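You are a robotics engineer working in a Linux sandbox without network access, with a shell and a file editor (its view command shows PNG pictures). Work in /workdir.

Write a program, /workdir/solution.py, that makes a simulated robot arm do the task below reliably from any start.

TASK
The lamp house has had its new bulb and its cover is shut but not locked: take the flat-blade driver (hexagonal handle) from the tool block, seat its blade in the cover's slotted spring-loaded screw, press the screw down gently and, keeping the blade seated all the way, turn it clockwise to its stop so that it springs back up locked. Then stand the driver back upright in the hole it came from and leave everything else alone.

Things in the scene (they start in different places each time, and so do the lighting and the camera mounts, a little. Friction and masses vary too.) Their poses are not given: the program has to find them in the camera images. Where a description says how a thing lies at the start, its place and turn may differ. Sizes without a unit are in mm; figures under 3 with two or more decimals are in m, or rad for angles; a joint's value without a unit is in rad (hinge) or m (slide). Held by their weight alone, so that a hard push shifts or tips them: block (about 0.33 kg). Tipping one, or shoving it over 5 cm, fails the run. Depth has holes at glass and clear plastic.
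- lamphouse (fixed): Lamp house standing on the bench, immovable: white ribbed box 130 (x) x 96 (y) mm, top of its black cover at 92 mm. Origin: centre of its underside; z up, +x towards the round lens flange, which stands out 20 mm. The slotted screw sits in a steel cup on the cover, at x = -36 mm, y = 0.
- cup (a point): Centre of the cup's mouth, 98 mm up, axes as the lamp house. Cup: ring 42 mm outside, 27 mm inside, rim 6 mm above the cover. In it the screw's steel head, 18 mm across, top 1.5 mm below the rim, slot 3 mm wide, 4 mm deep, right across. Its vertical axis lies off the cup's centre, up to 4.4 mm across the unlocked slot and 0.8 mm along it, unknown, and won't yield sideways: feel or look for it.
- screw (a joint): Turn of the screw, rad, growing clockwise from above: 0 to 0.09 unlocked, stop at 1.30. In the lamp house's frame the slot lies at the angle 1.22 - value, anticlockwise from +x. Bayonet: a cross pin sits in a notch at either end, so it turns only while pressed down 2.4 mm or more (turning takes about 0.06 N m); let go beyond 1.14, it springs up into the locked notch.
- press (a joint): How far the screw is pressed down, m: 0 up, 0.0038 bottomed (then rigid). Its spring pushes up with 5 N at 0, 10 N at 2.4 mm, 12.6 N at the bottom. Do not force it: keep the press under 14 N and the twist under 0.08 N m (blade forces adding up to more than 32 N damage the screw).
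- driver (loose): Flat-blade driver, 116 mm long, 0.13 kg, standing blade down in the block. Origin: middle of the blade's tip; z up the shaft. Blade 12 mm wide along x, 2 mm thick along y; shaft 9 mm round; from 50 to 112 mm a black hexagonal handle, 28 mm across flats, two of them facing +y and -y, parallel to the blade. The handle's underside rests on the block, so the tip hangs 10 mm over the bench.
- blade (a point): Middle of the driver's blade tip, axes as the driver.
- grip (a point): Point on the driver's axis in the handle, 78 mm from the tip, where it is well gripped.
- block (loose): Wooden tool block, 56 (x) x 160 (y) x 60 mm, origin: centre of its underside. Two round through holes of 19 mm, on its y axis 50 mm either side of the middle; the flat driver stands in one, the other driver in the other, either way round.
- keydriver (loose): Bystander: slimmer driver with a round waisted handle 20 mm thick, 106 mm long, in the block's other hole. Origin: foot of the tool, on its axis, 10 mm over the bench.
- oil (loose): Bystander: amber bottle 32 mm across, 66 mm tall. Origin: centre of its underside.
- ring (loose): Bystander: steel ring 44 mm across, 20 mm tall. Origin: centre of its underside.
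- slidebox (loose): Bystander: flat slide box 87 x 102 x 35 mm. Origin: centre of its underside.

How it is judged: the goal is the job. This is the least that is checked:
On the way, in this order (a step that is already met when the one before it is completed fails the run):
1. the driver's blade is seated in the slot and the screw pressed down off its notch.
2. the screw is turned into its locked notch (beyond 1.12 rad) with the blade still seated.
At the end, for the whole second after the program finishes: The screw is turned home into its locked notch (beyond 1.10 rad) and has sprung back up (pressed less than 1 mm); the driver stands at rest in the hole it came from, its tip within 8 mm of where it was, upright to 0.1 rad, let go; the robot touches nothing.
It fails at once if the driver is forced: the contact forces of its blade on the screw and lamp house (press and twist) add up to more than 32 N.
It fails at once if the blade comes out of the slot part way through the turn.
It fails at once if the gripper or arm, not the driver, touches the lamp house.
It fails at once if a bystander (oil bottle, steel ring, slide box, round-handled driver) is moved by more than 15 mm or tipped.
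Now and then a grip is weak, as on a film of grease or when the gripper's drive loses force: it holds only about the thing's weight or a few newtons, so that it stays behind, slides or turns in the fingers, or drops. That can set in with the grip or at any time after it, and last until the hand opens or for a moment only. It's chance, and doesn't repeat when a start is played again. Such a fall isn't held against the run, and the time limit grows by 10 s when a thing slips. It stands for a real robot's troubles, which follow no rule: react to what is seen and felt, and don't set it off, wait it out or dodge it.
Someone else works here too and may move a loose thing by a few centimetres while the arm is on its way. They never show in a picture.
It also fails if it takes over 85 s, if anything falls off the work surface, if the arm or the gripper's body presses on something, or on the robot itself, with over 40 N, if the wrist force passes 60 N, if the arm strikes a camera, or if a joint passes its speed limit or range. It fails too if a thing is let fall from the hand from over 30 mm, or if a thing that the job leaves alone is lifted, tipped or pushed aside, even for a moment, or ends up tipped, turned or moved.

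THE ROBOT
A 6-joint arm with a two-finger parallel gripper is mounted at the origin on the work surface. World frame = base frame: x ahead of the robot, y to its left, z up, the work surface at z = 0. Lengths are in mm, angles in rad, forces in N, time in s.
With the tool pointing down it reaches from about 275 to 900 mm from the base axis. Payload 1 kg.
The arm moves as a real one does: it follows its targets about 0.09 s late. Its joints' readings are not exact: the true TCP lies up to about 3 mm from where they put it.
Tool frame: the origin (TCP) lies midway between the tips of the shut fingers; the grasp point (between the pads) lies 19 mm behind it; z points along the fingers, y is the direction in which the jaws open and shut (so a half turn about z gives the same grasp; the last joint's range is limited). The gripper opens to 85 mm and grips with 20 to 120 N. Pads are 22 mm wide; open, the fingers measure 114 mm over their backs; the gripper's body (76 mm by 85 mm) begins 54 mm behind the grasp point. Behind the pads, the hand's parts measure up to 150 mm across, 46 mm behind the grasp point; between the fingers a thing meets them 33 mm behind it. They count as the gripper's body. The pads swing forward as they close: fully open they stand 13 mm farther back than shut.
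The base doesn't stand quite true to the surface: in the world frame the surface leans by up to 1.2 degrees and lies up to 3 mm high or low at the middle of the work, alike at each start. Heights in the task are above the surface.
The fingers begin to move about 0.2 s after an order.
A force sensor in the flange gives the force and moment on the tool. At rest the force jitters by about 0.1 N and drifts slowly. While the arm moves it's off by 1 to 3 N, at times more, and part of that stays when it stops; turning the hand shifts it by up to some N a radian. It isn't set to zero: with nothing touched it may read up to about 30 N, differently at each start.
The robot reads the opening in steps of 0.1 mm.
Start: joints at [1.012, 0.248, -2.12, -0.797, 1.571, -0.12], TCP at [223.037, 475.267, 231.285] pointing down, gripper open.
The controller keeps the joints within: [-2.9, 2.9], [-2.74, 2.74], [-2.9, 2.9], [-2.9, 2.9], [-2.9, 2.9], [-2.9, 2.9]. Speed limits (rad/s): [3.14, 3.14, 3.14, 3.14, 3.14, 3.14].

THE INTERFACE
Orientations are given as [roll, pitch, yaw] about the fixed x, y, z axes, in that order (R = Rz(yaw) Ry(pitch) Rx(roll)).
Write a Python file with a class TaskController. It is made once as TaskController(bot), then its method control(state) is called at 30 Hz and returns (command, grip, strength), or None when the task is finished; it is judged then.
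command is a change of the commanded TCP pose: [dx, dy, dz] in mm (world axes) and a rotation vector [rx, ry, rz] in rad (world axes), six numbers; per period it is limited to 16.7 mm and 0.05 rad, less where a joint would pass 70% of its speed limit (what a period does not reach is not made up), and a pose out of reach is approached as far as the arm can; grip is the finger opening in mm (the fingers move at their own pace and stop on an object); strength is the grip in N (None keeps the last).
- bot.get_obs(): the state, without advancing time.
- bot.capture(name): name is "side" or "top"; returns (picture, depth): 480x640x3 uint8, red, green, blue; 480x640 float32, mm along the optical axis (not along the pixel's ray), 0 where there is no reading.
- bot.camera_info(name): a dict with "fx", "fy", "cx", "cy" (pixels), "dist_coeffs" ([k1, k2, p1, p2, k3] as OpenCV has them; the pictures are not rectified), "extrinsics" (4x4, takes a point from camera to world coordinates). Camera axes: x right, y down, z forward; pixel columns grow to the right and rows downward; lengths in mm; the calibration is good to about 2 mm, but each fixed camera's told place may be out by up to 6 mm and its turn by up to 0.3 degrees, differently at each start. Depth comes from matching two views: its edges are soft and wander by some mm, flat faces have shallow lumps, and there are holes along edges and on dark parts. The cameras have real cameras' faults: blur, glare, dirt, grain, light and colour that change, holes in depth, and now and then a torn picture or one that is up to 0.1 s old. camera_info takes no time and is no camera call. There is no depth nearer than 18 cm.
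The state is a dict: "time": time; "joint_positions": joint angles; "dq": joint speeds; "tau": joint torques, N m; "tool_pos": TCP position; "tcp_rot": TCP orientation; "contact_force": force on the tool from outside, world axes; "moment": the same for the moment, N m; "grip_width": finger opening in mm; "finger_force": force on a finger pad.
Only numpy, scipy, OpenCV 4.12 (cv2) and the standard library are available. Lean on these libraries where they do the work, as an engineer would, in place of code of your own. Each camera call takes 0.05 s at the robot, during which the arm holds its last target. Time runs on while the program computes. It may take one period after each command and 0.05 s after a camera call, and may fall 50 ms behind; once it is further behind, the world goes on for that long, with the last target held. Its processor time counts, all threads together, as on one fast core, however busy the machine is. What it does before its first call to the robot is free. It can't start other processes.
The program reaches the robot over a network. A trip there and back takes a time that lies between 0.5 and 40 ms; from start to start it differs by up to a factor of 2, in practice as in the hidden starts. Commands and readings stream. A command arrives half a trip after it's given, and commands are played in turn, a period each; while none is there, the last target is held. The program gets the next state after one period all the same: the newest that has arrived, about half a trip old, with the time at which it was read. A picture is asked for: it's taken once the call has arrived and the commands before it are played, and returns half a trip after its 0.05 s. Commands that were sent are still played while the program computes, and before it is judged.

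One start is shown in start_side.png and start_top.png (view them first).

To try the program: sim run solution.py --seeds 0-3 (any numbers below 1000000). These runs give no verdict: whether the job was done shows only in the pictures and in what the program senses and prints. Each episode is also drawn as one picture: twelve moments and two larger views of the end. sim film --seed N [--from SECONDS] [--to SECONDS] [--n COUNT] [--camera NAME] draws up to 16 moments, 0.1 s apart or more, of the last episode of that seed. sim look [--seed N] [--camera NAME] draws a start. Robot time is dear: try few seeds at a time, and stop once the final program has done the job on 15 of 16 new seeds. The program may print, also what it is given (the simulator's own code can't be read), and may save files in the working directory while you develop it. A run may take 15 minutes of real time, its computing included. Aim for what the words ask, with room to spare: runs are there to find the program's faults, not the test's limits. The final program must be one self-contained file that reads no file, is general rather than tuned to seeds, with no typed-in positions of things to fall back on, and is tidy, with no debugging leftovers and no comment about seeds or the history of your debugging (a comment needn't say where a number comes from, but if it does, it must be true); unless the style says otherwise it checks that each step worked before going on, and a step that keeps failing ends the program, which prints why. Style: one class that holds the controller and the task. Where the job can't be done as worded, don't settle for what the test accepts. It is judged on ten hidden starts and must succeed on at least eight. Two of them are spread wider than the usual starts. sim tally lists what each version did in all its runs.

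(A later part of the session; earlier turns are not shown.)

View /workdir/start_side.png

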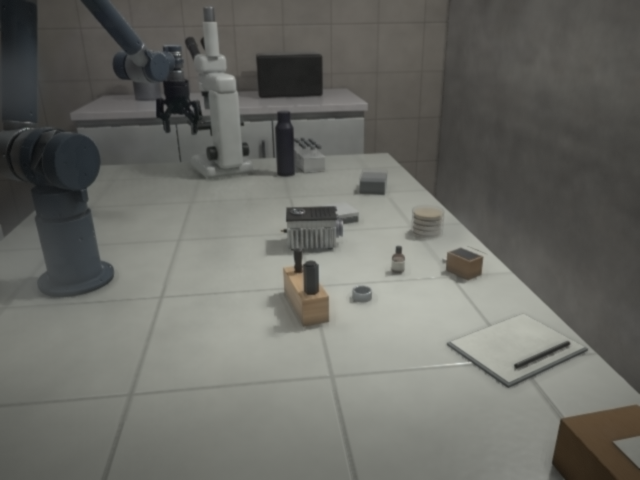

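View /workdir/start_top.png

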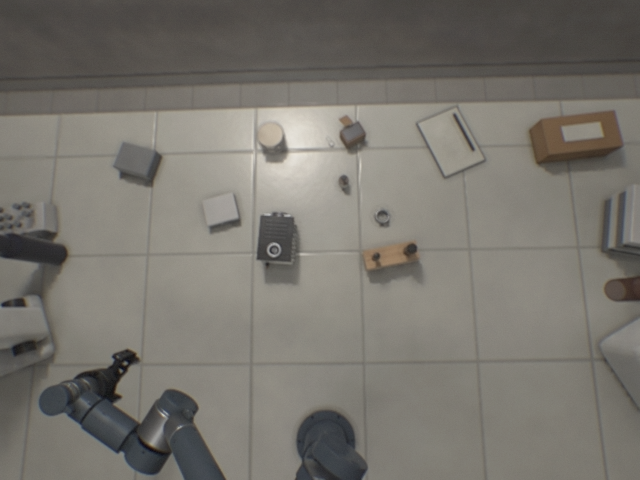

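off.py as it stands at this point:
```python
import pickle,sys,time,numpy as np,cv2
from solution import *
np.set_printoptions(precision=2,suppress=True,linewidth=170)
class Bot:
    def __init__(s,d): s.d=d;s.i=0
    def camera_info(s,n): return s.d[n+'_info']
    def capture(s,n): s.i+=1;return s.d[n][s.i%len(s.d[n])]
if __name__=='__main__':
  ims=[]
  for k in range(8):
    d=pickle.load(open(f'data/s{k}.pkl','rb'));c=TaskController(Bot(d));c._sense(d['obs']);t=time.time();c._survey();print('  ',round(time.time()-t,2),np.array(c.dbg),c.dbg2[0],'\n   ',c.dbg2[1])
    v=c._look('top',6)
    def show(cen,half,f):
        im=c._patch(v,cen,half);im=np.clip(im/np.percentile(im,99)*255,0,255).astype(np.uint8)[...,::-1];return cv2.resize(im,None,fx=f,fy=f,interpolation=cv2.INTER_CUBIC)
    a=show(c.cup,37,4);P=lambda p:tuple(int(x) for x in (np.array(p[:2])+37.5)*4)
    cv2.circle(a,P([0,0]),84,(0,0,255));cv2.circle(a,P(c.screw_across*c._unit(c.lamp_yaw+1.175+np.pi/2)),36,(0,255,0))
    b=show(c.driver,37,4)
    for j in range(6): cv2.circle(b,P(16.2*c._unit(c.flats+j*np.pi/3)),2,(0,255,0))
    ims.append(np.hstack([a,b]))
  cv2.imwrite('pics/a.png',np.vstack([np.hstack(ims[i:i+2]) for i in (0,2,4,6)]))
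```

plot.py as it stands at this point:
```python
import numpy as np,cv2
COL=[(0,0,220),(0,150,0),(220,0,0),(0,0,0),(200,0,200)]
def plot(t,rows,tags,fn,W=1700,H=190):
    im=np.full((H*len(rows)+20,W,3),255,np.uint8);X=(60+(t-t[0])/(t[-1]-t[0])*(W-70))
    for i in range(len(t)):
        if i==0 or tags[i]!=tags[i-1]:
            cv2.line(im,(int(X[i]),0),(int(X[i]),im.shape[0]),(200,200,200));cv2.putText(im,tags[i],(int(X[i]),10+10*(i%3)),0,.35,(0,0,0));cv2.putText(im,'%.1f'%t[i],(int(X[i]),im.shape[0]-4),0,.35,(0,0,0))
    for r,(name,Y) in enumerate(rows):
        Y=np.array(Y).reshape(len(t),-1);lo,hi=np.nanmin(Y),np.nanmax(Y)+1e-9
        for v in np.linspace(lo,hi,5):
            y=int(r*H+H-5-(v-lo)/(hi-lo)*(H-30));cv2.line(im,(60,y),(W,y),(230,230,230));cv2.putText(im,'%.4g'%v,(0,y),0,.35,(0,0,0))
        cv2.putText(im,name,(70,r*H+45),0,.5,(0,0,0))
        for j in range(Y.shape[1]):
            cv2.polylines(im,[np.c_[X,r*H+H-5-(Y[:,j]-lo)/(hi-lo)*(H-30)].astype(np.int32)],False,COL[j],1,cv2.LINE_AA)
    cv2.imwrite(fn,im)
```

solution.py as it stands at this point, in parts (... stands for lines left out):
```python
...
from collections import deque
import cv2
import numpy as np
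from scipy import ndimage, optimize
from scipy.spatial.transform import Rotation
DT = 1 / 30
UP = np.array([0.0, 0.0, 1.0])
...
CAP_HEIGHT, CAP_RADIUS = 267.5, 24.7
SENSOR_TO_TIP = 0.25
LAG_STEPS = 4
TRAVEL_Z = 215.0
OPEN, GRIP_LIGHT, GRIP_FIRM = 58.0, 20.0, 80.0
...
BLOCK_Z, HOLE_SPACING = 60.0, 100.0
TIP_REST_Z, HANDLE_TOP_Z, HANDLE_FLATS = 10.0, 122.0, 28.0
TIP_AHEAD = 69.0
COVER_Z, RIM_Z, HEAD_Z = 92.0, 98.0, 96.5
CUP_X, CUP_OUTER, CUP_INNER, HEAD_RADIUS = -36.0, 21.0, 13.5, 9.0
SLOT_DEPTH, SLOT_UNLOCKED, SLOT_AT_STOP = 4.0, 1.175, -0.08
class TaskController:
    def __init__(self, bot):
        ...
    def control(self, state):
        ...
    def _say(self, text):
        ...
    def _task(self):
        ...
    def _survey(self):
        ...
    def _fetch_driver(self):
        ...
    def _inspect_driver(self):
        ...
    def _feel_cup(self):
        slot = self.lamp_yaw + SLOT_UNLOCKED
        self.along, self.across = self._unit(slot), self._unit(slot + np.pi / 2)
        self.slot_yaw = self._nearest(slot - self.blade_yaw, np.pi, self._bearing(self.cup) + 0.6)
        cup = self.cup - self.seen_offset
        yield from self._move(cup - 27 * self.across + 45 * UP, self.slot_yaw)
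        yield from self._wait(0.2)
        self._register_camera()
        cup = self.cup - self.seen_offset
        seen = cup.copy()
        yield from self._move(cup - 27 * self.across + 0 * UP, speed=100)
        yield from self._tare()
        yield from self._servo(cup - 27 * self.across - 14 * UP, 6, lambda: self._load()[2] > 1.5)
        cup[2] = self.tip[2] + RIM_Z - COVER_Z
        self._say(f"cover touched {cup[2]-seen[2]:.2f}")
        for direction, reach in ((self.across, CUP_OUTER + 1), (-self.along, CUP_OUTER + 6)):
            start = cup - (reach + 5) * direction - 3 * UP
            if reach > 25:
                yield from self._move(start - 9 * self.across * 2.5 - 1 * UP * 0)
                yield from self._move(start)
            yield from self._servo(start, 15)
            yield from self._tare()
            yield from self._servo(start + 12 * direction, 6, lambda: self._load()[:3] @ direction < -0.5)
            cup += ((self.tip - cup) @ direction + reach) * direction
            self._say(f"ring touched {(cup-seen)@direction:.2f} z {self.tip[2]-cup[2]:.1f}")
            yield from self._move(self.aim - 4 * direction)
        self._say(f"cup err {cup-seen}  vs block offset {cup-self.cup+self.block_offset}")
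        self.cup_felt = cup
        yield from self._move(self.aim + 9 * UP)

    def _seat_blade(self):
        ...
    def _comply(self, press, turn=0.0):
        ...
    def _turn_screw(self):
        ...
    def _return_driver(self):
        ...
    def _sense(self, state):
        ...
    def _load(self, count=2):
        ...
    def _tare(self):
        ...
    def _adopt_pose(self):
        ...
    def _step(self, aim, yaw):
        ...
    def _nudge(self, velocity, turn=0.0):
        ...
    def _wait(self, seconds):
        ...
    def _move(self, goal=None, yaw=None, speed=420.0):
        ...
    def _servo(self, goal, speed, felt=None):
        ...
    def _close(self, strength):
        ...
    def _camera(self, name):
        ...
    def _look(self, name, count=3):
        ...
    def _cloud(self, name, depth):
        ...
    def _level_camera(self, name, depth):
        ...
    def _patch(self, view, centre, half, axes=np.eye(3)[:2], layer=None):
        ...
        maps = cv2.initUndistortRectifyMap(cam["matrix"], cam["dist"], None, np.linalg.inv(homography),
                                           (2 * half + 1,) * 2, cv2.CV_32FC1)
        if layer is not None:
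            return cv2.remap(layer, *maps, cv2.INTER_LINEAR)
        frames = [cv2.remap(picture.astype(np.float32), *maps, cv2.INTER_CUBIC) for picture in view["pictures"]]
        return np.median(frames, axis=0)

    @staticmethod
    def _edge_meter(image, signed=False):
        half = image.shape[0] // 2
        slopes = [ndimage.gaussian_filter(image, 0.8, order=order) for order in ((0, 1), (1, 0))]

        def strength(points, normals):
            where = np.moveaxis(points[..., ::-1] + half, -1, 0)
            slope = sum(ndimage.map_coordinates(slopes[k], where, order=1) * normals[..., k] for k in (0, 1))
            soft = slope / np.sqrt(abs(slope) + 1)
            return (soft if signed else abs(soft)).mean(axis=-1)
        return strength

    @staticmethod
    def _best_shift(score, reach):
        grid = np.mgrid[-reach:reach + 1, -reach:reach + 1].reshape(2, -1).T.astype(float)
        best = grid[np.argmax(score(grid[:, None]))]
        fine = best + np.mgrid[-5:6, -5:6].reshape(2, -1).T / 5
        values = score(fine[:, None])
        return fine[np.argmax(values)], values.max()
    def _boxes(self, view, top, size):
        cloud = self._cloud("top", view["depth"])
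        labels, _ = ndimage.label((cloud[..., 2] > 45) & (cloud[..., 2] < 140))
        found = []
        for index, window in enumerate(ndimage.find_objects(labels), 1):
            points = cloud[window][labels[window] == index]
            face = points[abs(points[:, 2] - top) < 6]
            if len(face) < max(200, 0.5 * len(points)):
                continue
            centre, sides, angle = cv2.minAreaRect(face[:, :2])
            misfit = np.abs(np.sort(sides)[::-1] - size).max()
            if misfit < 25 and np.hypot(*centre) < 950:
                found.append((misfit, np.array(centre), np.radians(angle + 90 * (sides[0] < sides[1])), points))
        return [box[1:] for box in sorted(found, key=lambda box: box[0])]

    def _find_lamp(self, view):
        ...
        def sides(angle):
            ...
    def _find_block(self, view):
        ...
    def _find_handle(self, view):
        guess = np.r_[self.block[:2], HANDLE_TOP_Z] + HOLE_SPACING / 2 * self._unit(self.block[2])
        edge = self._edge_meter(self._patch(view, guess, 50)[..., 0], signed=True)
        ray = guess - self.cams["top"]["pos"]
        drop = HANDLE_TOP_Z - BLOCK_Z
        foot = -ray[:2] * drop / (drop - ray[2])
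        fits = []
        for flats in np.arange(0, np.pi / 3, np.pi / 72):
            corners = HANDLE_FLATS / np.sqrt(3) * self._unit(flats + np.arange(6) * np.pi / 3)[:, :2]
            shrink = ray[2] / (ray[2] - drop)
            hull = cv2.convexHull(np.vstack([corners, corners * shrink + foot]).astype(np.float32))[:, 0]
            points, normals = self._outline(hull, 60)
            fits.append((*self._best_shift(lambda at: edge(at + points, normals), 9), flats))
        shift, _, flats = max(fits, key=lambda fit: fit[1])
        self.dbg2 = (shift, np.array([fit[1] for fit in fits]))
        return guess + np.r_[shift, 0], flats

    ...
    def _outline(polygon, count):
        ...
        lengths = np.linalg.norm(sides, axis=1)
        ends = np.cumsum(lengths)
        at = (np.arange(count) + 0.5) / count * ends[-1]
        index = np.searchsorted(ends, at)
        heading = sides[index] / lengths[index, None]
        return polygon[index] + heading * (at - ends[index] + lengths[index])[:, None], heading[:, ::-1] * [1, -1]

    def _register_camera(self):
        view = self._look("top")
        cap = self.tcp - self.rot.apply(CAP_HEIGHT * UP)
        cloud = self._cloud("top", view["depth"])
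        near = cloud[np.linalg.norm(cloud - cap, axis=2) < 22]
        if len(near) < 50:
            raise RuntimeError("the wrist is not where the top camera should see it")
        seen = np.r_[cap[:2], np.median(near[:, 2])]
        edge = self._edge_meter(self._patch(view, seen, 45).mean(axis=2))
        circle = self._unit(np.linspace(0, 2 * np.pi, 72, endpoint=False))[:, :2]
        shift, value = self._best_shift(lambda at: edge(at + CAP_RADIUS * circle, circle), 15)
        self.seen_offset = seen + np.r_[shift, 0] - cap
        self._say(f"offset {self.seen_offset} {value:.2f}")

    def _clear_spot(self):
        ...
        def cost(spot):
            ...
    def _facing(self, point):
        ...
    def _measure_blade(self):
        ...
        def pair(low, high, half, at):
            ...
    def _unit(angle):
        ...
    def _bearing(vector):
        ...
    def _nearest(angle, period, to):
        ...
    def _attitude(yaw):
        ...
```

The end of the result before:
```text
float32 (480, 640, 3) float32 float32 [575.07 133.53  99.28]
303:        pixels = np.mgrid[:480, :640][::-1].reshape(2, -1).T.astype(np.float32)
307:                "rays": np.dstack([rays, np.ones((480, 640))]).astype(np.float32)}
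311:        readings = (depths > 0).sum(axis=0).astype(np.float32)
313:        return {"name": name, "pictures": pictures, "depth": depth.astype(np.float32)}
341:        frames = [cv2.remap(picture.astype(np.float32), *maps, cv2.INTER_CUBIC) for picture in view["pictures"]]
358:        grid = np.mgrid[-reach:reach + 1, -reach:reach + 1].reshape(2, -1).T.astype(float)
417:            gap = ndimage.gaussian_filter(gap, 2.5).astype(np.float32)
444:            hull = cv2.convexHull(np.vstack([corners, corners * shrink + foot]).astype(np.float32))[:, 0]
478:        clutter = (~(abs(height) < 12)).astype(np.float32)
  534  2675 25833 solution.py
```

```bash
cd /workdir; sed -i 's/cv2.minAreaRect(face\[:, :2\])/cv2.minAreaRect(face[:, :2].copy())/' solution.py; python3 off.py
```

```text
  0.0 s  cup [548.54 142.27  98.  ] yaw -0.287 screw 1.6 block [547.76 -64.94   2.28] driver [515.23 -26.96 122.  ] flats 0.000
   0.19 [2.6  0.92 0.   0.64 0.24 3.81 0.03] [0. 0.] 
    [1.83 1.83 1.82 1.81 1.79 1.78 1.76 1.74 1.73 1.73 1.73 1.73 1.74 1.74 1.74 1.75 1.76 1.77 1.79 1.8  1.81 1.82 1.83 1.83]
  0.0 s  cup [537.49 198.25  98.  ] yaw 0.650 screw 4.4 block [ 598.54 -310.46    4.57] driver [ 590.85 -360.78  122.  ] flats 0.000
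   0.21 [ 4.4   0.95  3.2   0.86  4.69  0.63 -0.01] [-0.8 -0.8] 
    [2.79 2.77 2.76 2.72 2.68 2.64 2.61 2.58 2.56 2.54 2.53 2.53 2.53 2.55 2.56 2.59 2.62 2.65 2.68 2.71 2.73 2.76 2.78 2.79]
  0.0 s  cup [513.3  144.51  98.  ] yaw -0.212 screw -4.4 block [ 508.59 -173.31    1.28] driver [ 523.28 -124.45  122.  ] flats 0.305
   0.18 [-4.4   0.9  -4.2   0.87  0.4   4.9   0.  ] [0.2 1. ] 
    [2.39 2.41 2.43 2.46 2.48 2.49 2.5  2.5  2.5  2.48 2.46 2.43 2.41 2.39 2.37 2.36 2.35 2.34 2.33 2.33 2.34 2.34 2.36 2.37]
  0.0 s  cup [493.35 114.42  98.  ] yaw 0.280 screw 3.2 block [ 510.96 -260.32    1.45] driver [ 516.26 -209.67  122.  ] flats 0.000
   0.19 [ 3.4   0.81  2.8   0.78  5.1   0.42 -0.06] [-0.6  1. ] 
    [2.77 2.76 2.75 2.73 2.71 2.69 2.67 2.65 2.62 2.6  2.59 2.58 2.57 2.58 2.59 2.61 2.62 2.65 2.67 2.69 2.72 2.74 2.75 2.76]
  0.0 s  cup [576.32 169.67  98.  ] yaw -0.219 screw -3.0 block [ 631.49 -213.91    4.64] driver [ 626.94 -263.19  122.  ] flats 0.916
   0.2 [-3.    0.9  -3.    0.84  0.17  4.46 -0.01] [-1.   0.6] 
    [2.49 2.47 2.46 2.44 2.43 2.42 2.41 2.4  2.39 2.38 2.39 2.39 2.4  2.41 2.42 2.44 2.46 2.47 2.49 2.5  2.5  2.51 2.51 2.49]
  0.0 s  cup [612.62 185.41  98.  ] yaw -0.014 screw -4.4 block [ 547.49 -257.08    0.87] driver [ 579.32 -217.85  122.  ] flats 0.087
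   0.2 [-4.4   0.89 -4.4   0.77  0.74  4.61 -0.01] [-0.4  1. ] 
    [2.66 2.66 2.66 2.65 2.64 2.62 2.59 2.57 2.54 2.53 2.52 2.51 2.51 2.49 2.49 2.49 2.5  2.52 2.54 2.56 2.58 2.6  2.62 2.64]
  0.0 s  cup [536.67 137.47  98.  ] yaw 0.072 screw -0.4 block [577.55 -74.87   1.45] driver [583.58 -25.01 122.  ] flats 0.218
   0.2 [-0.4   0.9  -0.6   0.86  4.03  0.42 -0.  ] [0.2 0.2] 
    [2.36 2.38 2.4  2.41 2.42 2.42 2.42 2.41 2.41 2.4  2.4  2.38 2.37 2.35 2.34 2.32 2.31 2.3  2.29 2.28 2.29 2.3  2.31 2.34]
  0.0 s  cup [545.69 208.93  98.  ] yaw -0.077 screw 0.4 block [ 426.85 -196.81    4.47] driver [ 415.12 -244.92  122.  ] flats 0.567
   0.2 [ 0.2   0.85  0.8   0.78  0.32  5.08 -0.03] [0.4 0.4] 
    [2.5  2.49 2.49 2.5  2.51 2.52 2.54 2.56 2.58 2.6  2.62 2.63 2.64 2.64 2.64 2.63 2.63 2.62 2.6  2.57 2.55 2.54 2.52 2.51]
```

View /workdir/pics/a.png

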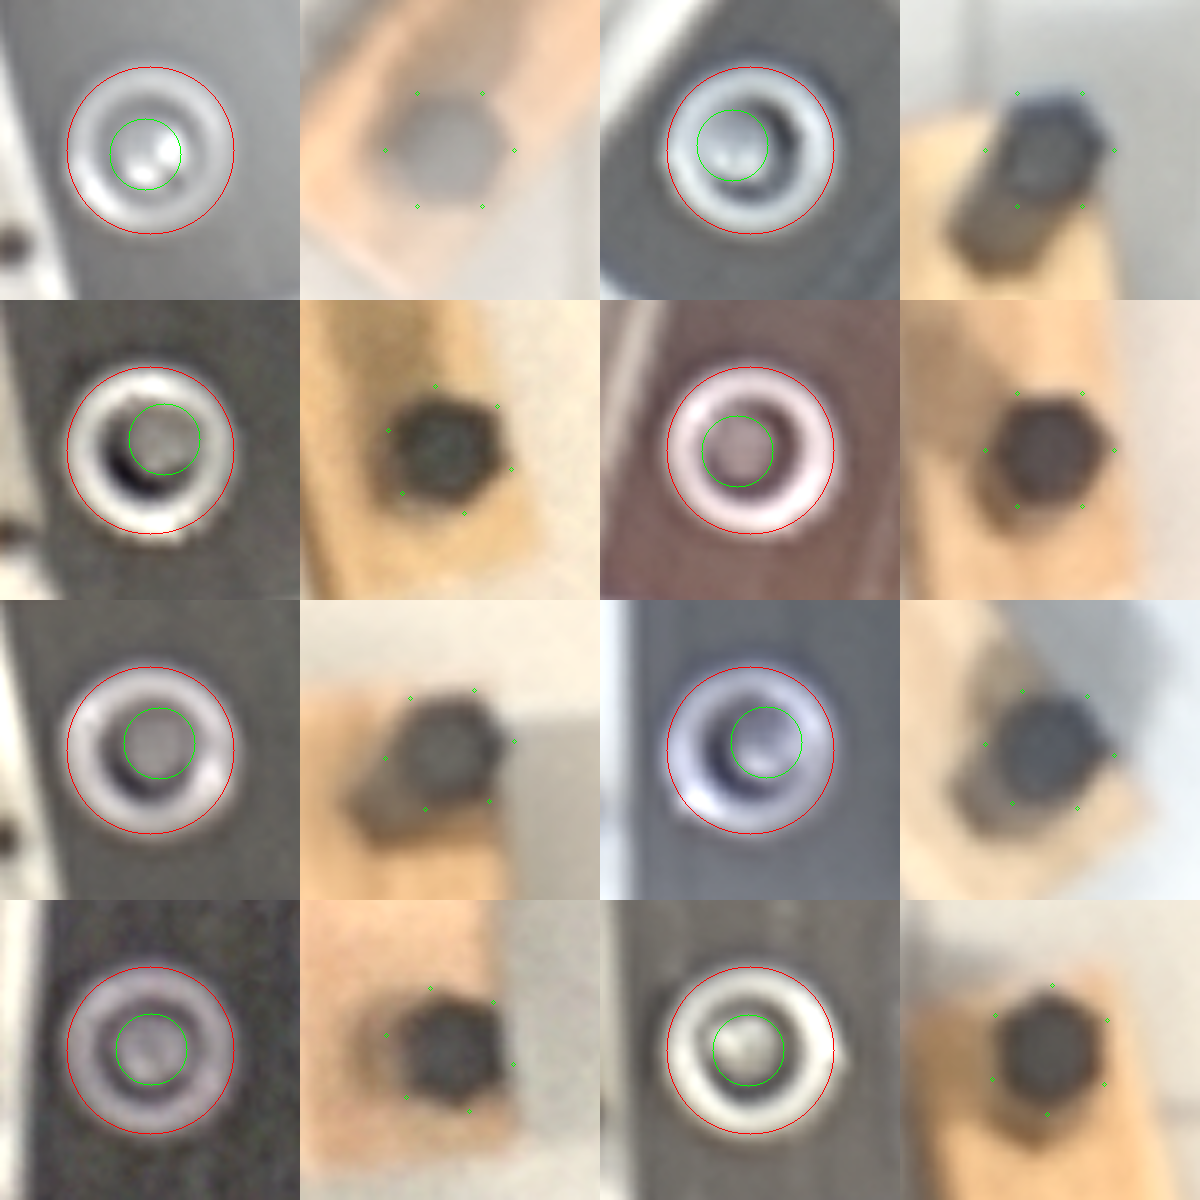

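```bash
cd /workdir; python3 - <<'E'
s=open('solution.py').read()
a=s.index("        ray = guess - self.cams");b=s.index("        shift, _, flats = max(fits")
s=s[:a]+'''        fits = []
        for flats in np.arange(0, np.pi / 3, np.pi / 120):
            normals = np.repeat(self._unit(flats + (np.arange(6) + 0.5) * np.pi / 3)[:, :2], 7, axis=0)
            points = HANDLE_FLATS / 2 * normals + np.tile(np.linspace(-7, 7, 7), 6)[:, None] * normals[:, ::-1] * [1, -1]
            fits.append((*self._best_shift(lambda at: edge(at + points, normals), 8), flats))
'''+s[b:]
a=s.index("    @staticmethod\n    def _outline");b=s.index("    def _register_camera")
s=s[:a]+s[b:]
s=s.replace("""yield from self._move(start - 9 * self.across * 2.5 - 1 * UP * 0)
                yield from self._move(start)""","""yield from self._move(start - 22 * self.across)
                yield from self._move(start)""")
open('solution.py','w').write(s)
E
python3 off.py | grep -v "^    \["
cat > wrap.txt <<'E'

import pickle,os,time,traceback
np.set_printoptions(precision=2,suppress=True,linewidth=170)
_Base=TaskController
class TaskController(_Base):
    def __init__(s,bot):
        s.log=[];s.views=[];s.name='data/r_%d_%d.pkl'%(time.time()*1000%1e9,os.getpid());s.infos={n:bot.camera_info(n) for n in('top','side')}
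        s.fh=open(s.name,'wb');print('FILE',s.name)
        super().__init__(bot)
    def _look(s,name,count=3):
        v=super()._look(name,count)
        pickle.dump(('view',dict(v,state=s.state,cam={k:x for k,x in s.cams[name].items() if k!='rays'},info=s.infos[name],level=s.level.as_rotvec())),s.fh);return v
    def control(s,st):
        try: r=super().control(st)
        except Exception: traceback.print_exc();print(traceback.format_exc());r=None
        g=s.steps;names=[]
        while g is not None and hasattr(g,'gi_code'): names.append(g.gi_code.co_name);g=g.gi_yieldfrom
        names=[n for n in names[1:] if n not in('_step','_nudge')]
        pickle.dump(('log',dict(st,tag='/'.join(n.strip('_')[:6] for n in names[:3]),tip=s.tip,aim=s.aim,yaw=s.yaw,aim_yaw=s.aim_yaw,load=s._load(1),opening=s.opening)),s.fh);s.fh.flush()
        return r
E
cat > go.sh <<'E'
#!/bin/bash
cat solution.py wrap.txt > dev.py
sim run dev.py --seeds $1 > out.txt 2>&1
python3 - <<'P'
import re,os
seed=None
for l in open('out.txt'):
    m=re.match(r'seed (\d+):',l)
    if m: seed=m.group(1)
    m=re.search(r'FILE (\S+)',l)
    if m: os.replace(m.group(1),f'data/run{seed}.pkl')
    elif 'printed:' not in l: print(l,end='')
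P
E
chmod +x go.sh
cat > show.py <<'E'
import pickle,sys,numpy as np
from plot import plot
def load(k):
    f=open(f'data/run{k}.pkl','rb');L=[];V=[]
    while True:
        try: a,b=pickle.load(f)
        except EOFError: break
        (L if a=='log' else V).append(b)
    return L,V
if __name__=='__main__':
    L,V=load(sys.argv[1]);t0,t1=map(float,sys.argv[2:4]);L=[l for l in L if t0<=l['time']<=t1]
    g=lambda k:np.array([l[k] for l in L]);ld=g('load');tip=g('tip');ref=np.median(tip,0)
    plot(g('time'),[('F',ld[:,:3]),('Mz',np.c_[ld[:,3],np.convolve(ld[:,3],np.ones(5)/5,'same')]),('tip',np.clip(tip-ref,-9,9)),('aim-tip',np.clip(g('aim')-tip,-6,6)),('yaw',np.c_[g('yaw'),g('aim_yaw')]),('w',np.c_[np.clip(g('grip_width'),20,40),g('finger_force')/4+20])],[l['tag'] for l in L],sys.argv[4] if len(sys.argv)>4 else 'pics/a.png',H=170)
E
./go.sh 1-2
```

```text
  0.0 s  cup [548.54 142.27  98.  ] yaw -0.287 screw 1.6 block [547.76 -64.94   2.28] driver [514.83 -27.36 122.  ] flats 0.995
   0.22 [2.6  0.92 0.   0.64 0.24 3.81 0.03] [-0.4 -0.4] 
 1.73 1.74 1.75 1.76 1.77 1.77 1.77]
  0.0 s  cup [537.49 198.25  98.  ] yaw 0.650 screw 4.4 block [ 598.54 -310.46    4.57] driver [ 590.25 -360.18  122.  ] flats 0.969
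   0.21 [ 4.4   0.95  3.2   0.86  4.69  0.63 -0.01] [-1.4 -0.2] 
 2.42 2.42 2.43 2.43 2.43 2.43 2.42]
  0.0 s  cup [513.3  144.51  98.  ] yaw -0.212 screw -4.4 block [ 508.59 -173.31    1.28] driver [ 523.08 -124.45  122.  ] flats 0.288
   0.19 [-4.4   0.9  -4.2   0.87  0.4   4.9   0.  ] [0. 1.] 
 2.43 2.43 2.43 2.43 2.44 2.45 2.46]
  0.0 s  cup [493.35 114.42  98.  ] yaw 0.280 screw 3.2 block [ 510.96 -260.32    1.45] driver [ 516.26 -209.67  122.  ] flats 0.969
   0.22 [ 3.4   0.81  2.8   0.78  5.1   0.42 -0.06] [-0.6  1. ] 
 2.79 2.8  2.81 2.81 2.81 2.81 2.8 ]
  0.0 s  cup [576.32 169.67  98.  ] yaw -0.219 screw -3.0 block [ 631.49 -213.91    4.64] driver [ 626.74 -263.19  122.  ] flats 0.890
   0.2 [-3.    0.9  -3.    0.84  0.17  4.46 -0.01] [-1.2  0.6] 
 2.52 2.52 2.52 2.52 2.51 2.51 2.5 ]
  0.0 s  cup [612.62 185.41  98.  ] yaw -0.014 screw -4.4 block [ 547.49 -257.08    0.87] driver [ 578.92 -217.85  122.  ] flats 0.000
   0.2 [-4.4   0.89 -4.4   0.77  0.74  4.61 -0.01] [-0.8  1. ] 
 2.45 2.46 2.47 2.48 2.5  2.5  2.51]
  0.0 s  cup [536.67 137.47  98.  ] yaw 0.072 screw -0.4 block [577.55 -74.87   1.45] driver [583.58 -24.81 122.  ] flats 0.340
   0.2 [-0.4   0.9  -0.6   0.86  4.03  0.42 -0.  ] [0.2 0.4] 
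 2.46 2.46 2.46 2.47 2.47 2.49 2.5 ]
  0.0 s  cup [545.69 208.93  98.  ] yaw -0.077 screw 0.4 block [ 426.85 -196.81    4.47] driver [ 415.12 -244.92  122.  ] flats 0.471
   0.2 [ 0.2   0.85  0.8   0.78  0.32  5.08 -0.03] [0.4 0.4] 
 2.63 2.62 2.62 2.61 2.61 2.62 2.62]
seed 1: ran (52.98 s, 0.2 s of it while the program computed)
  peaks (forces smoothed over 0.04 s; joint_speed as a share of its limit): {'wrist_N': 11.81, 'joint_speed': 0.39}
      0.1 s  cup [537.47 198.24  98.  ] yaw 0.650 screw 4.4 block [ 599.38 -311.93    4.55] driver [ 590.12 -360.11  122.  ] flats 0.969
      3.6 s  offset [-2.2   7.8  -6.33] 2.21
      6.0 s  width 27.70 skew 0.003 yaw -0.079 force 24 [ 0.32 -0.21 69.36]
      6.3 s  firm 27.12
      7.3 s  lifted 27.12
     11.9 s  shots [[ 2.1   0.3   2.5   2.45 36.    0.02]
     [ 3.14  0.11  1.9   1.7  36.    0.11]
     [ 4.19  0.3   1.05  1.05 36.    0.01]]
     11.9 s  point [ 0.84  0.25 69.51] blade 0.00 shaft [ 0.81 -0.1   1.8 ]
     16.2 s  offset [-4.2   5.8  -5.15] 3.49
     18.7 s  cover touched 0.21
     20.6 s  ring touched -2.10 z -2.1
     23.8 s  ring touched 2.67 z -3.0
     24.2 s  cup err [ 2.7  -2.06  0.21]  vs block offset [ 4.7  -0.06 -0.96]
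     26.8 s  landed -0.08 -3.49 -0.02
     27.9 s  slid 3.24 0.65 0.08 -> across 5.05
     31.3 s  pressed 7.60 [-0.51  0.01 11.21  0.  ]
     36.5 s  running 0.002
     39.8 s  stop at -0.163 [ 0.2   0.01 11.65  0.02] centre 4.49 0.10
     50.2 s  down True [0.57 0.04 0.01]
seed 2: ran (54.08 s, 0.15 s of it while the program computed)
  peaks (forces smoothed over 0.04 s; joint_speed as a share of its limit): {'wrist_N': 10.98, 'joint_speed': 0.39}
      0.1 s  cup [513.35 144.54  98.  ] yaw -0.210 screw -4.4 block [ 508.62 -173.11    1.28] driver [ 522.77 -124.07  122.  ] flats 0.236
      3.0 s  offset [ 1.4   1.2  -3.86] 2.53
      5.3 s  width 27.70 skew 0.003 yaw 0.235 force 24 [ 0.16 -0.46 69.11]
      5.6 s  firm 27.12
      6.7 s  lifted 27.12
     11.8 s  shots [[ 2.1   0.12  6.45  6.25 47.    0.15]
     [ 3.14  0.4   5.4   5.35 46.    0.03]
     [ 4.19  0.4   5.1   5.   46.    0.02]]
     11.8 s  point [ 0.78 -0.75 69.24] blade -1.05 shaft [ 0.72 -0.55  5.9 ]
     16.3 s  offset [ 0.8   1.4  -3.96] 2.72
     18.9 s  cover touched -0.49
     21.0 s  ring touched -0.47 z -2.4
     24.1 s  ring touched 2.39 z -2.9
     24.5 s  cup err [-0.98 -2.24 -0.49]  vs block offset [-0.38 -2.44 -0.39]
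     27.1 s  landed -0.09 -3.36 0.62
     29.0 s  slid 2.93 1.97 -2.80 -> across -2.43
     33.1 s  pressed 7.63 [-0.48  0.07 11.31  0.  ]
     38.2 s  running 0.015
     41.3 s  stop at -0.154 [ 0.15  0.02 12.11  0.04] centre -3.90 1.60
     51.3 s  down True [ 0.46 -0.45  0.01]
seed 1 drawn, picture: /workdir/pics/film_13_1.png
seed 2 drawn, picture: /workdir/pics/film_13_2.png
2 run
```

```bash
cd /workdir; python3 show.py 1 16 44 pics/a.png; python3 show.py 2 24 45 pics/b.png
```

View /workdir/pics/a.png

View /workdir/pics/b.png

View /workdir/pics/film_13_1.png

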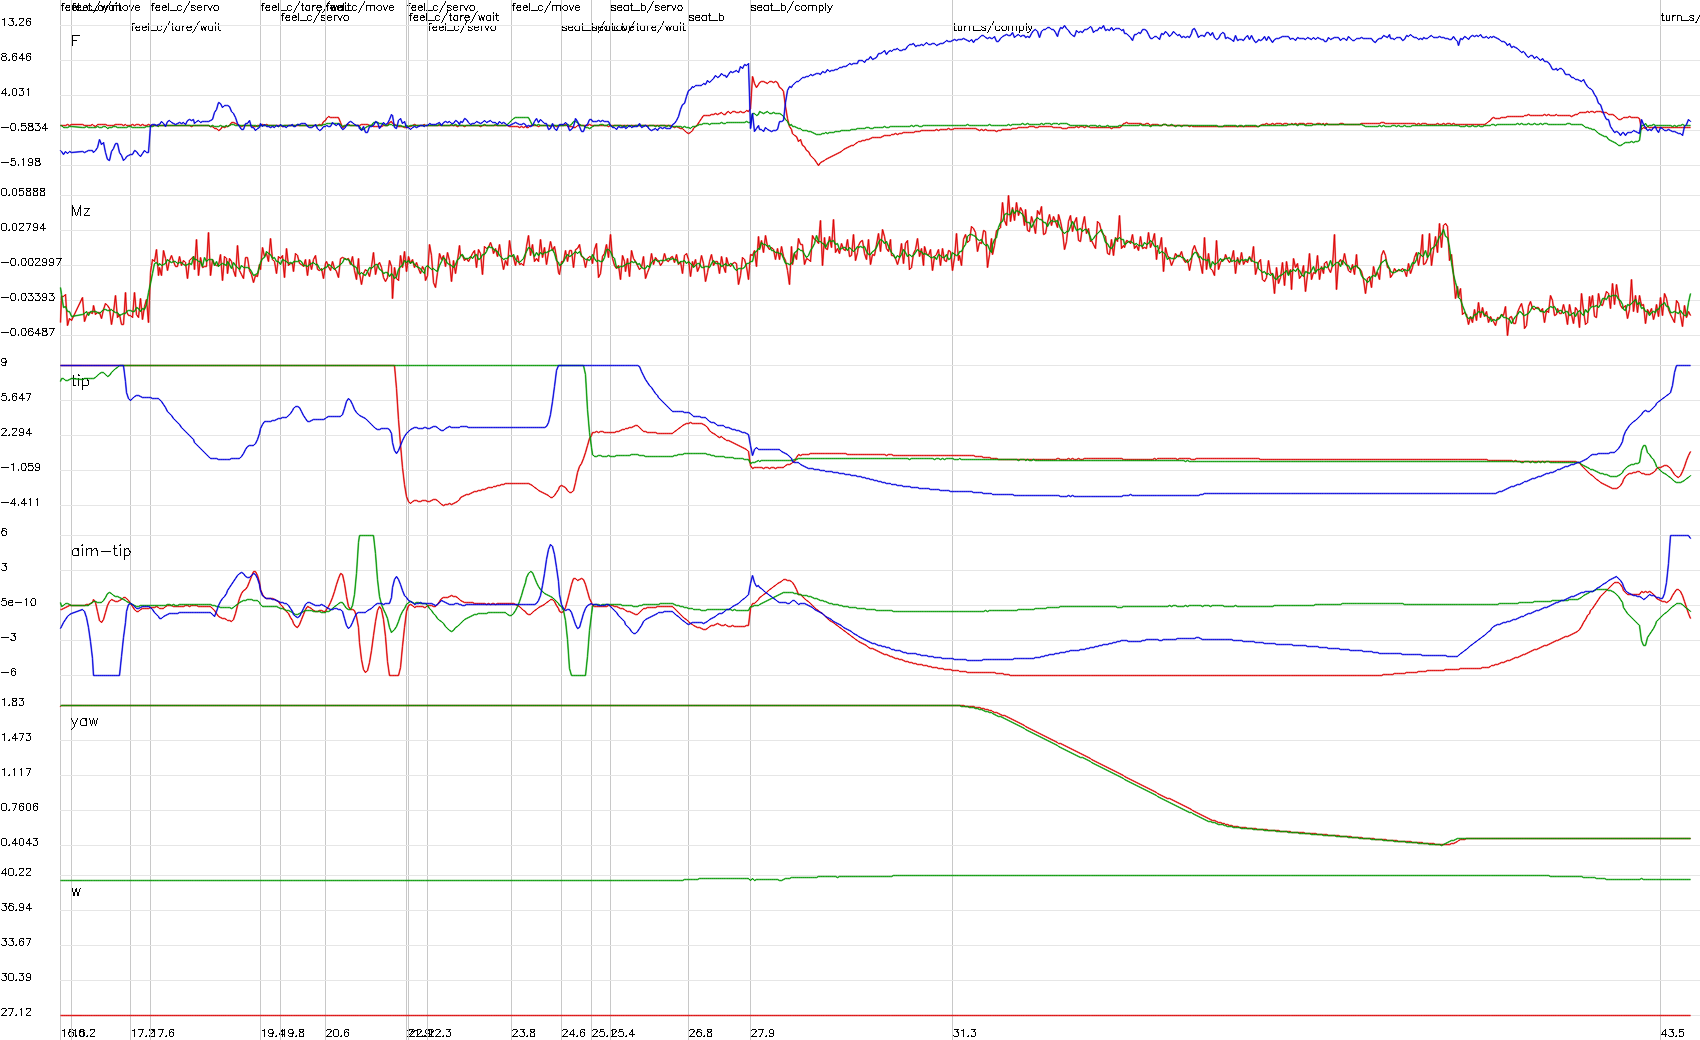

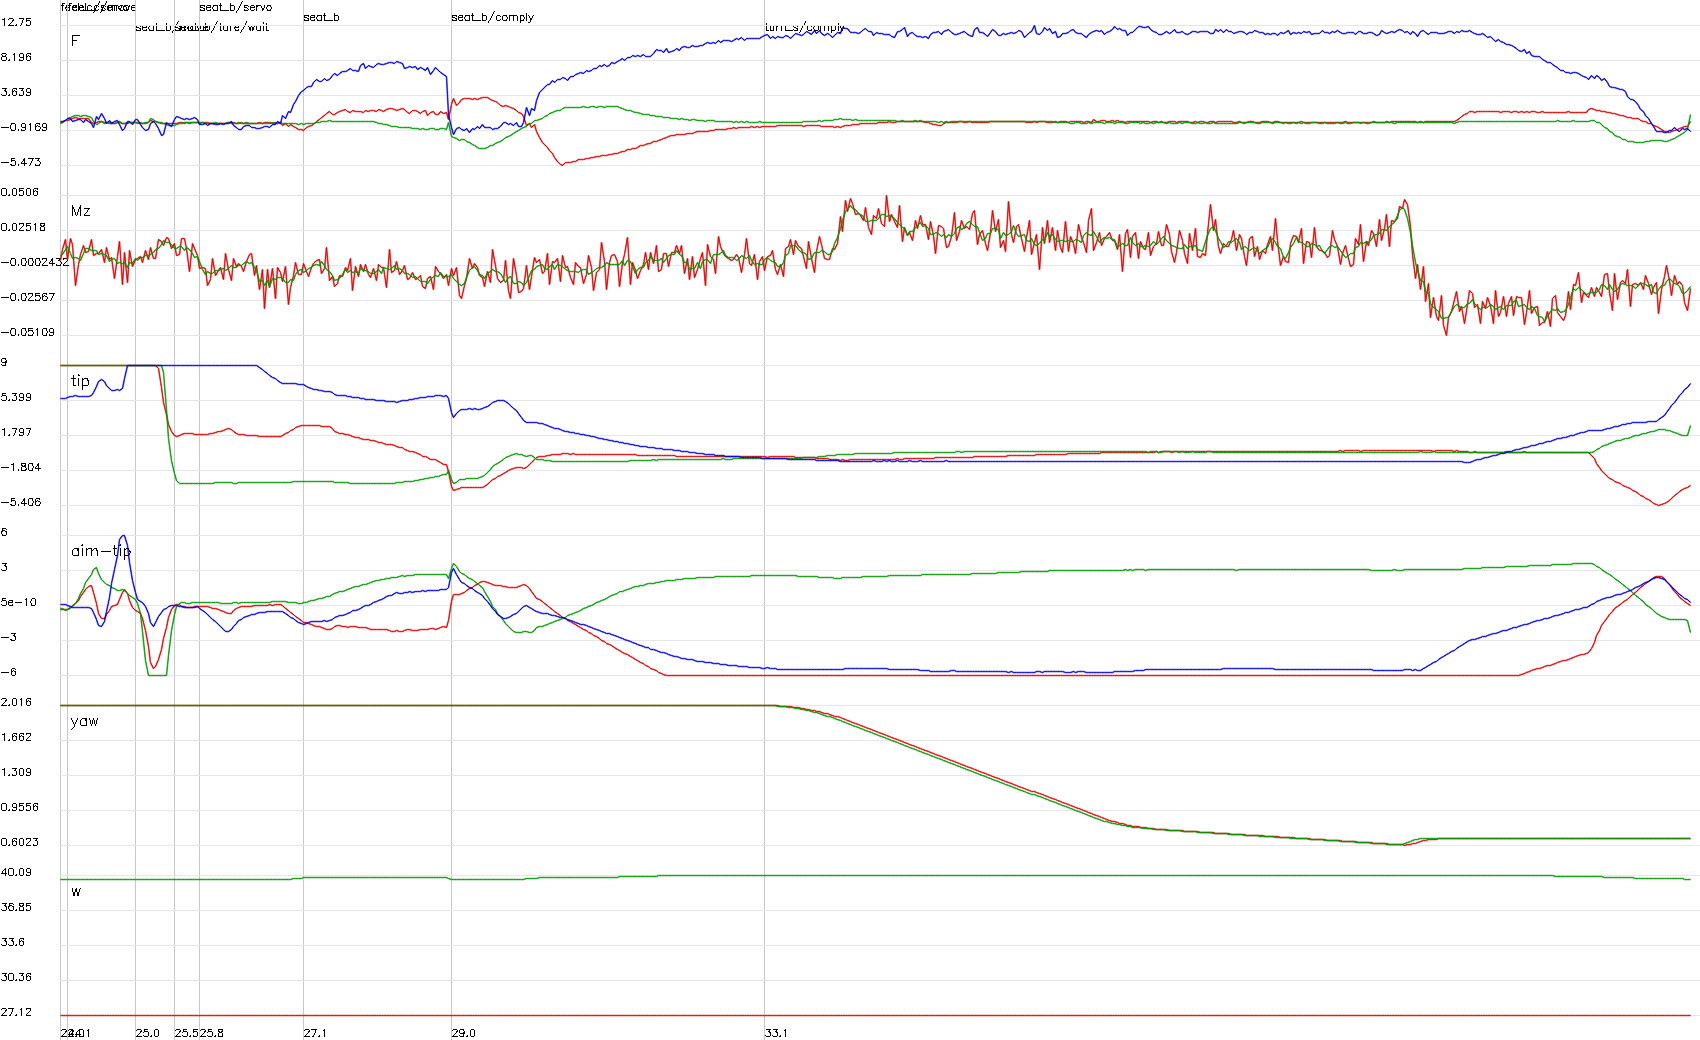

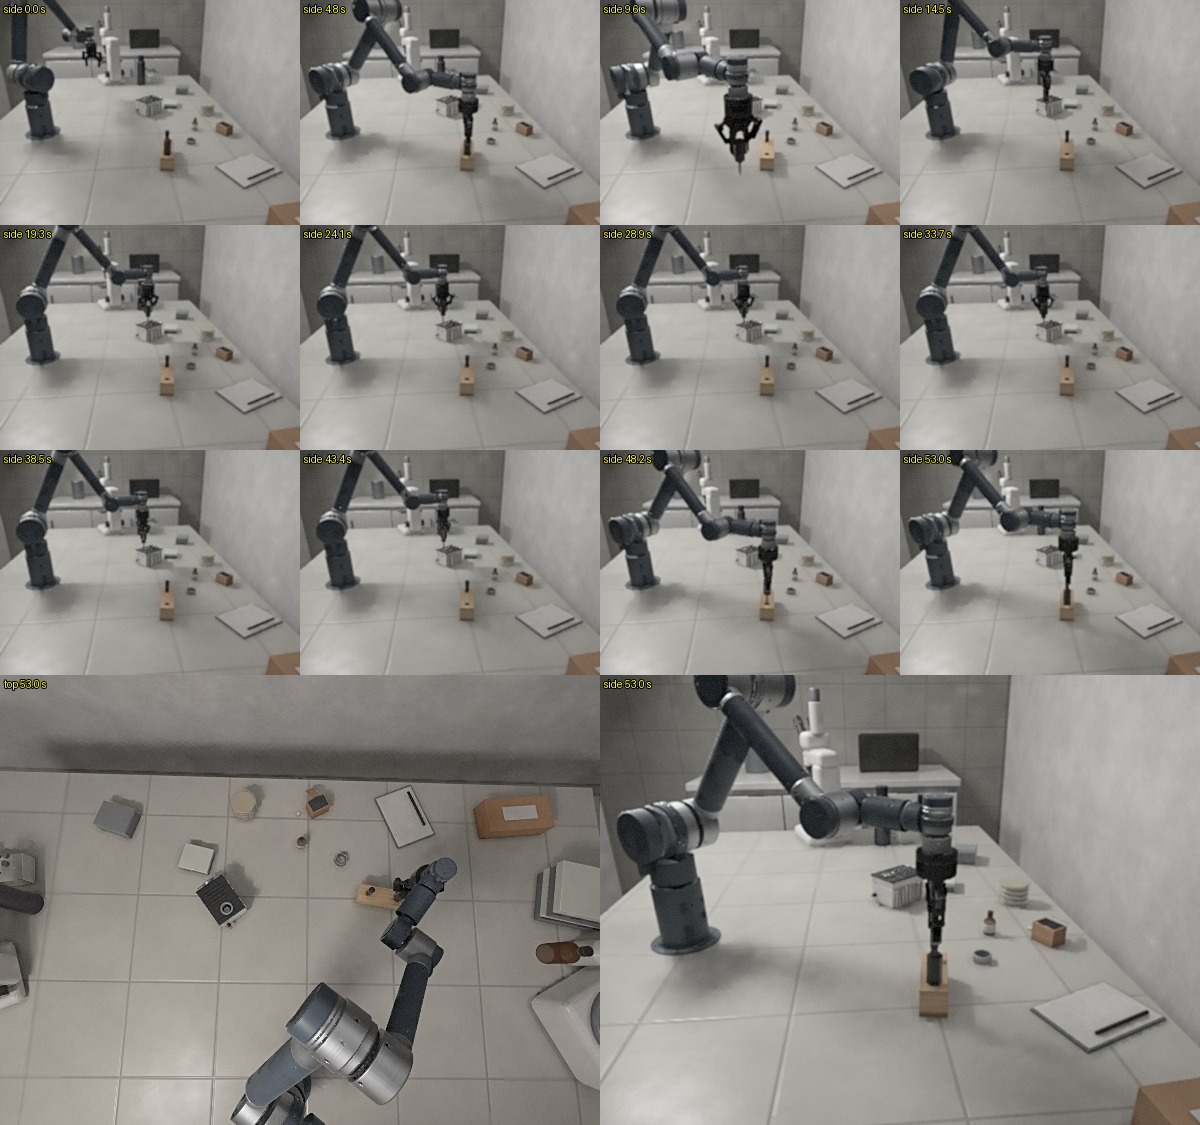

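```bash
cd /workdir; cat > v6.py <<'E'
from off import *
from show import load
def ctl(V):
    infos={v['name']+'_info':v['info'] for v in V}
    c=TaskController(Bot(infos))
    for v in V: c.cams[v['name']].update(v['cam'])
    c.level=Rotation.from_rotvec(V[-1]['level']);return c
if __name__=='__main__':
  rows=[]
  for k in (1,2):
    L,V=load(k);c=ctl(V);r=[]
    for v in [v for v in V if v['name']=='side'][1:4]:
        c._sense(v['state']);axis=c.tcp+c.rot.apply(69*UP);ax=c._facing(axis)
        im=c._patch(v,axis,100,ax)[70:,50:151][::-1];im=np.clip(im/np.percentile(im,95)*255,0,255).astype(np.uint8)[...,::-1]
        r.append(cv2.resize(im,None,fx=4,fy=4,interpolation=cv2.INTER_CUBIC))
        P=c._cloud('side',v['depth']).reshape(-1,3)-axis;m=(abs(P@ax[0])<7)&(P[:,2]>50)&(P[:,2]<64)&(np.linalg.norm(P[:,:2],axis=1)<40)
        print(np.median(P[m]@np.cross(ax[1],ax[0])),m.sum(),axis)
    rows.append(np.hstack(r))
    for l in L[::45]:
        c._sense(l);print(round(l['time'],1),l['tag'],(c.rot.apply(UP)[:2]*1000).round(1),(l['aim']-l['tip']).round(1))
  cv2.imwrite('pics/a.png',np.vstack(rows))
E
python3 v6.py
```

View /workdir/pics/a.png

```text
-16.57383939727329 76 [ 474.8  -600.01  146.97]
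-15.87340238938535 101 [ 474.62 -600.3   146.48]
-15.714534895425333 87 [ 475.04 -599.98  146.48]
0.1 fetch_/move [ 6.5 -6.7] [ 0.  -0.1 -0. ]
2.1 fetch_/move [7.7 3.6] [ 19.3 -45.9  -6.7]
3.6 fetch_/wait [ 6.8 -1.5] [-0.6 -1.2 -1.6]
5.3 fetch_/wait [-0.3 -0. ] [-0.1  0.1  0. ]
6.8 fetch_/move [-5.   3.5] [ 2.4 -1.6 25.4]
8.3 inspec/move [-0.4 -1.9] [-2.5 -7.9 -0.8]
9.9 inspec/move [-0.1 -0. ] [0.4 0.4 0. ]
11.5 inspec/move [-0.1  0.1] [-0. -0.  0.]
13.1 feel_c/move [-3.4  2.4] [ 2.9 25.5  1. ]
14.6 feel_c/move [-1.2 -0.7] [ 2.  25.9 -0.7]
16.1 feel_c/wait [ 3.1 -0. ] [-0.3 -0.  -1.5]
17.7 feel_c/servo [1.  0.1] [-0.3 -0.1 -1.1]
19.2 feel_c/servo [-2.7 -0.8] [1.6 0.5 2.3]
20.7 feel_c/move [1.  0.3] [ 1.2 -0.2 -0.3]
22.2 feel_c/tare/wait [-0.2 -0.5] [-0.1  0.2  0.1]
23.7 feel_c/servo [-0.1  0.6] [ 0.1 -0.9  0. ]
25.2 seat_b/tare/wait [-0.4 -0.7] [-0.1  0.1  0. ]
26.7 seat_b/servo [2.8 0.4] [-1.1 -0.2 -1.4]
28.2 seat_b/comply [-2.   0.3] [1.4 0.5 0.7]
29.7 seat_b/comply [5.3 1.5] [-3.1 -0.3 -2.7]
31.2 seat_b/comply [12.3  3.2] [-5.5 -0.6 -4.6]
32.7 turn_s/comply [13.3  3.6] [-6.2 -0.4 -4.6]
34.2 turn_s/comply [13.3  3.1] [-6.7 -0.2 -3.1]
35.7 turn_s/comply [13.4  3.1] [-6.5 -0.1 -2.9]
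37.2 turn_s/comply [13.5  3.1] [-6.5 -0.  -3.4]
38.7 turn_s/comply [13.6  2.8] [-6.   0.1 -4.1]
40.2 turn_s/comply [13.5  2.9] [-5.4  0.  -3.5]
41.7 turn_s/comply [7.1 1.4] [-3.   0.4  0.2]
43.2 turn_s/comply [-1.8  5.7] [ 1.1 -3.5  0.5]
44.7 return/move [-3.2 -0.5] [  4.4 -47.5  -0. ]
46.2 return/move [ 3.3 -4. ] [ -1.    2.3 -22.4]
47.7 return/servo [-0.1 -0. ] [-0.1 -0.1 -1.2]
49.2 return/move [-1.6  1.1] [ 0.3 -0.6 -0.3]
50.7 return/wait [ 0.1 -0.2] [-0.   0.1  0.1]
-6.127483362883205 80 [ 523.34 -600.02  143.33]
-5.997298324001351 94 [ 524.78 -600.28  145.99]
-6.569574508220503 97 [ 524.9  -600.19  146.15]
0.1 fetch_/move [ 3.  -6.1] [ 0.  -0.1 -0. ]
2.1 fetch_/move [7.  3.7] [ 21.3 -44.3  -7.8]
3.7 fetch_/move [-3.1  1. ] [0.1 0.  0.3]
5.2 fetch_/close/wait [-0.3 -1.8] [0.  0.7 0. ]
6.7 inspec/move [-1.6  0.1] [ 2.  -0.2  2.1]
8.2 inspec/move [-3.7  4.1] [ 3.1 -2.8  4.6]
9.8 inspec/move [-0.8  1.1] [0.7 0.6 0.9]
11.4 inspec/move [-0.2  0.3] [0.1 0.2 0.1]
13.0 feel_c/move [ 1.6 -2.6] [-0.6 23.1 -2.9]
14.5 feel_c/move [ 5.3 -4.3] [-1.7 23.4 -4.3]
16.0 feel_c/move [13.8  0.5] [-2.3  5.  -6.3]
17.7 feel_c/servo [ 0.3 -0. ] [-0.  -0.  -0.2]
19.2 feel_c/servo [2.  0.3] [-1.2  0.2  1.8]
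20.7 feel_c/servo [-1.3 -0.2] [-0.4  0.7  0.1]
22.2 feel_c/move [-2.4 -0.7] [-8.8  6.1  1. ]
23.7 feel_c/servo [0.1 0. ] [-0.4 -0.3  0. ]
25.2 seat_b/move [1.2 0.5] [ -5.  -11.7  -1.5]
26.7 seat_b/servo [ 0.2 -0. ] [-0.   0.2 -0.6]
28.2 seat_b [ 2.2 -0.4] [-2.1  2.2  0.6]
29.7 seat_b/comply [-1.   0.2] [ 1.7 -1.  -1. ]
31.2 seat_b/comply [6.2 4.8] [-3.8  1.  -2.7]
32.7 seat_b/comply [16.6  0.3] [-7.5  2.5 -5.2]
34.2 turn_s/comply [18.4  0.6] [-8.2  2.3 -5.5]
35.7 turn_s/comply [19.1 -0.2] [-8.4  2.6 -5.7]
37.2 turn_s/comply [19.1 -1.2] [-8.5  3.  -5.7]
38.7 turn_s/comply [19.2 -1.3] [-8.3  3.  -5.5]
40.2 turn_s/comply [19.2 -1.3] [-8.1  3.  -5.5]
41.7 turn_s/comply [19.2 -1.2] [-7.8  3.  -4.9]
43.2 turn_s/comply [12.4 -2.3] [-5.1  3.4 -1.1]
44.7 turn_s/comply [-4.8 -0.9] [ 2.  -1.2  2. ]
46.2 return/move [-1.6  1.3] [  0.8 -37.2  -0.3]
47.7 return/move [-4.6  0.7] [ 0.4  0.5 -0.5]
49.2 return/servo [-0.1 -0.1] [ 0.2  0.8 -0.3]
50.7 return/tare/wait [ 0.5 -0.3] [-0.4 -0.2 -0.1]
52.2 return/move [-5.1  2. ] [ 1.8 -0.3 13.9]
```

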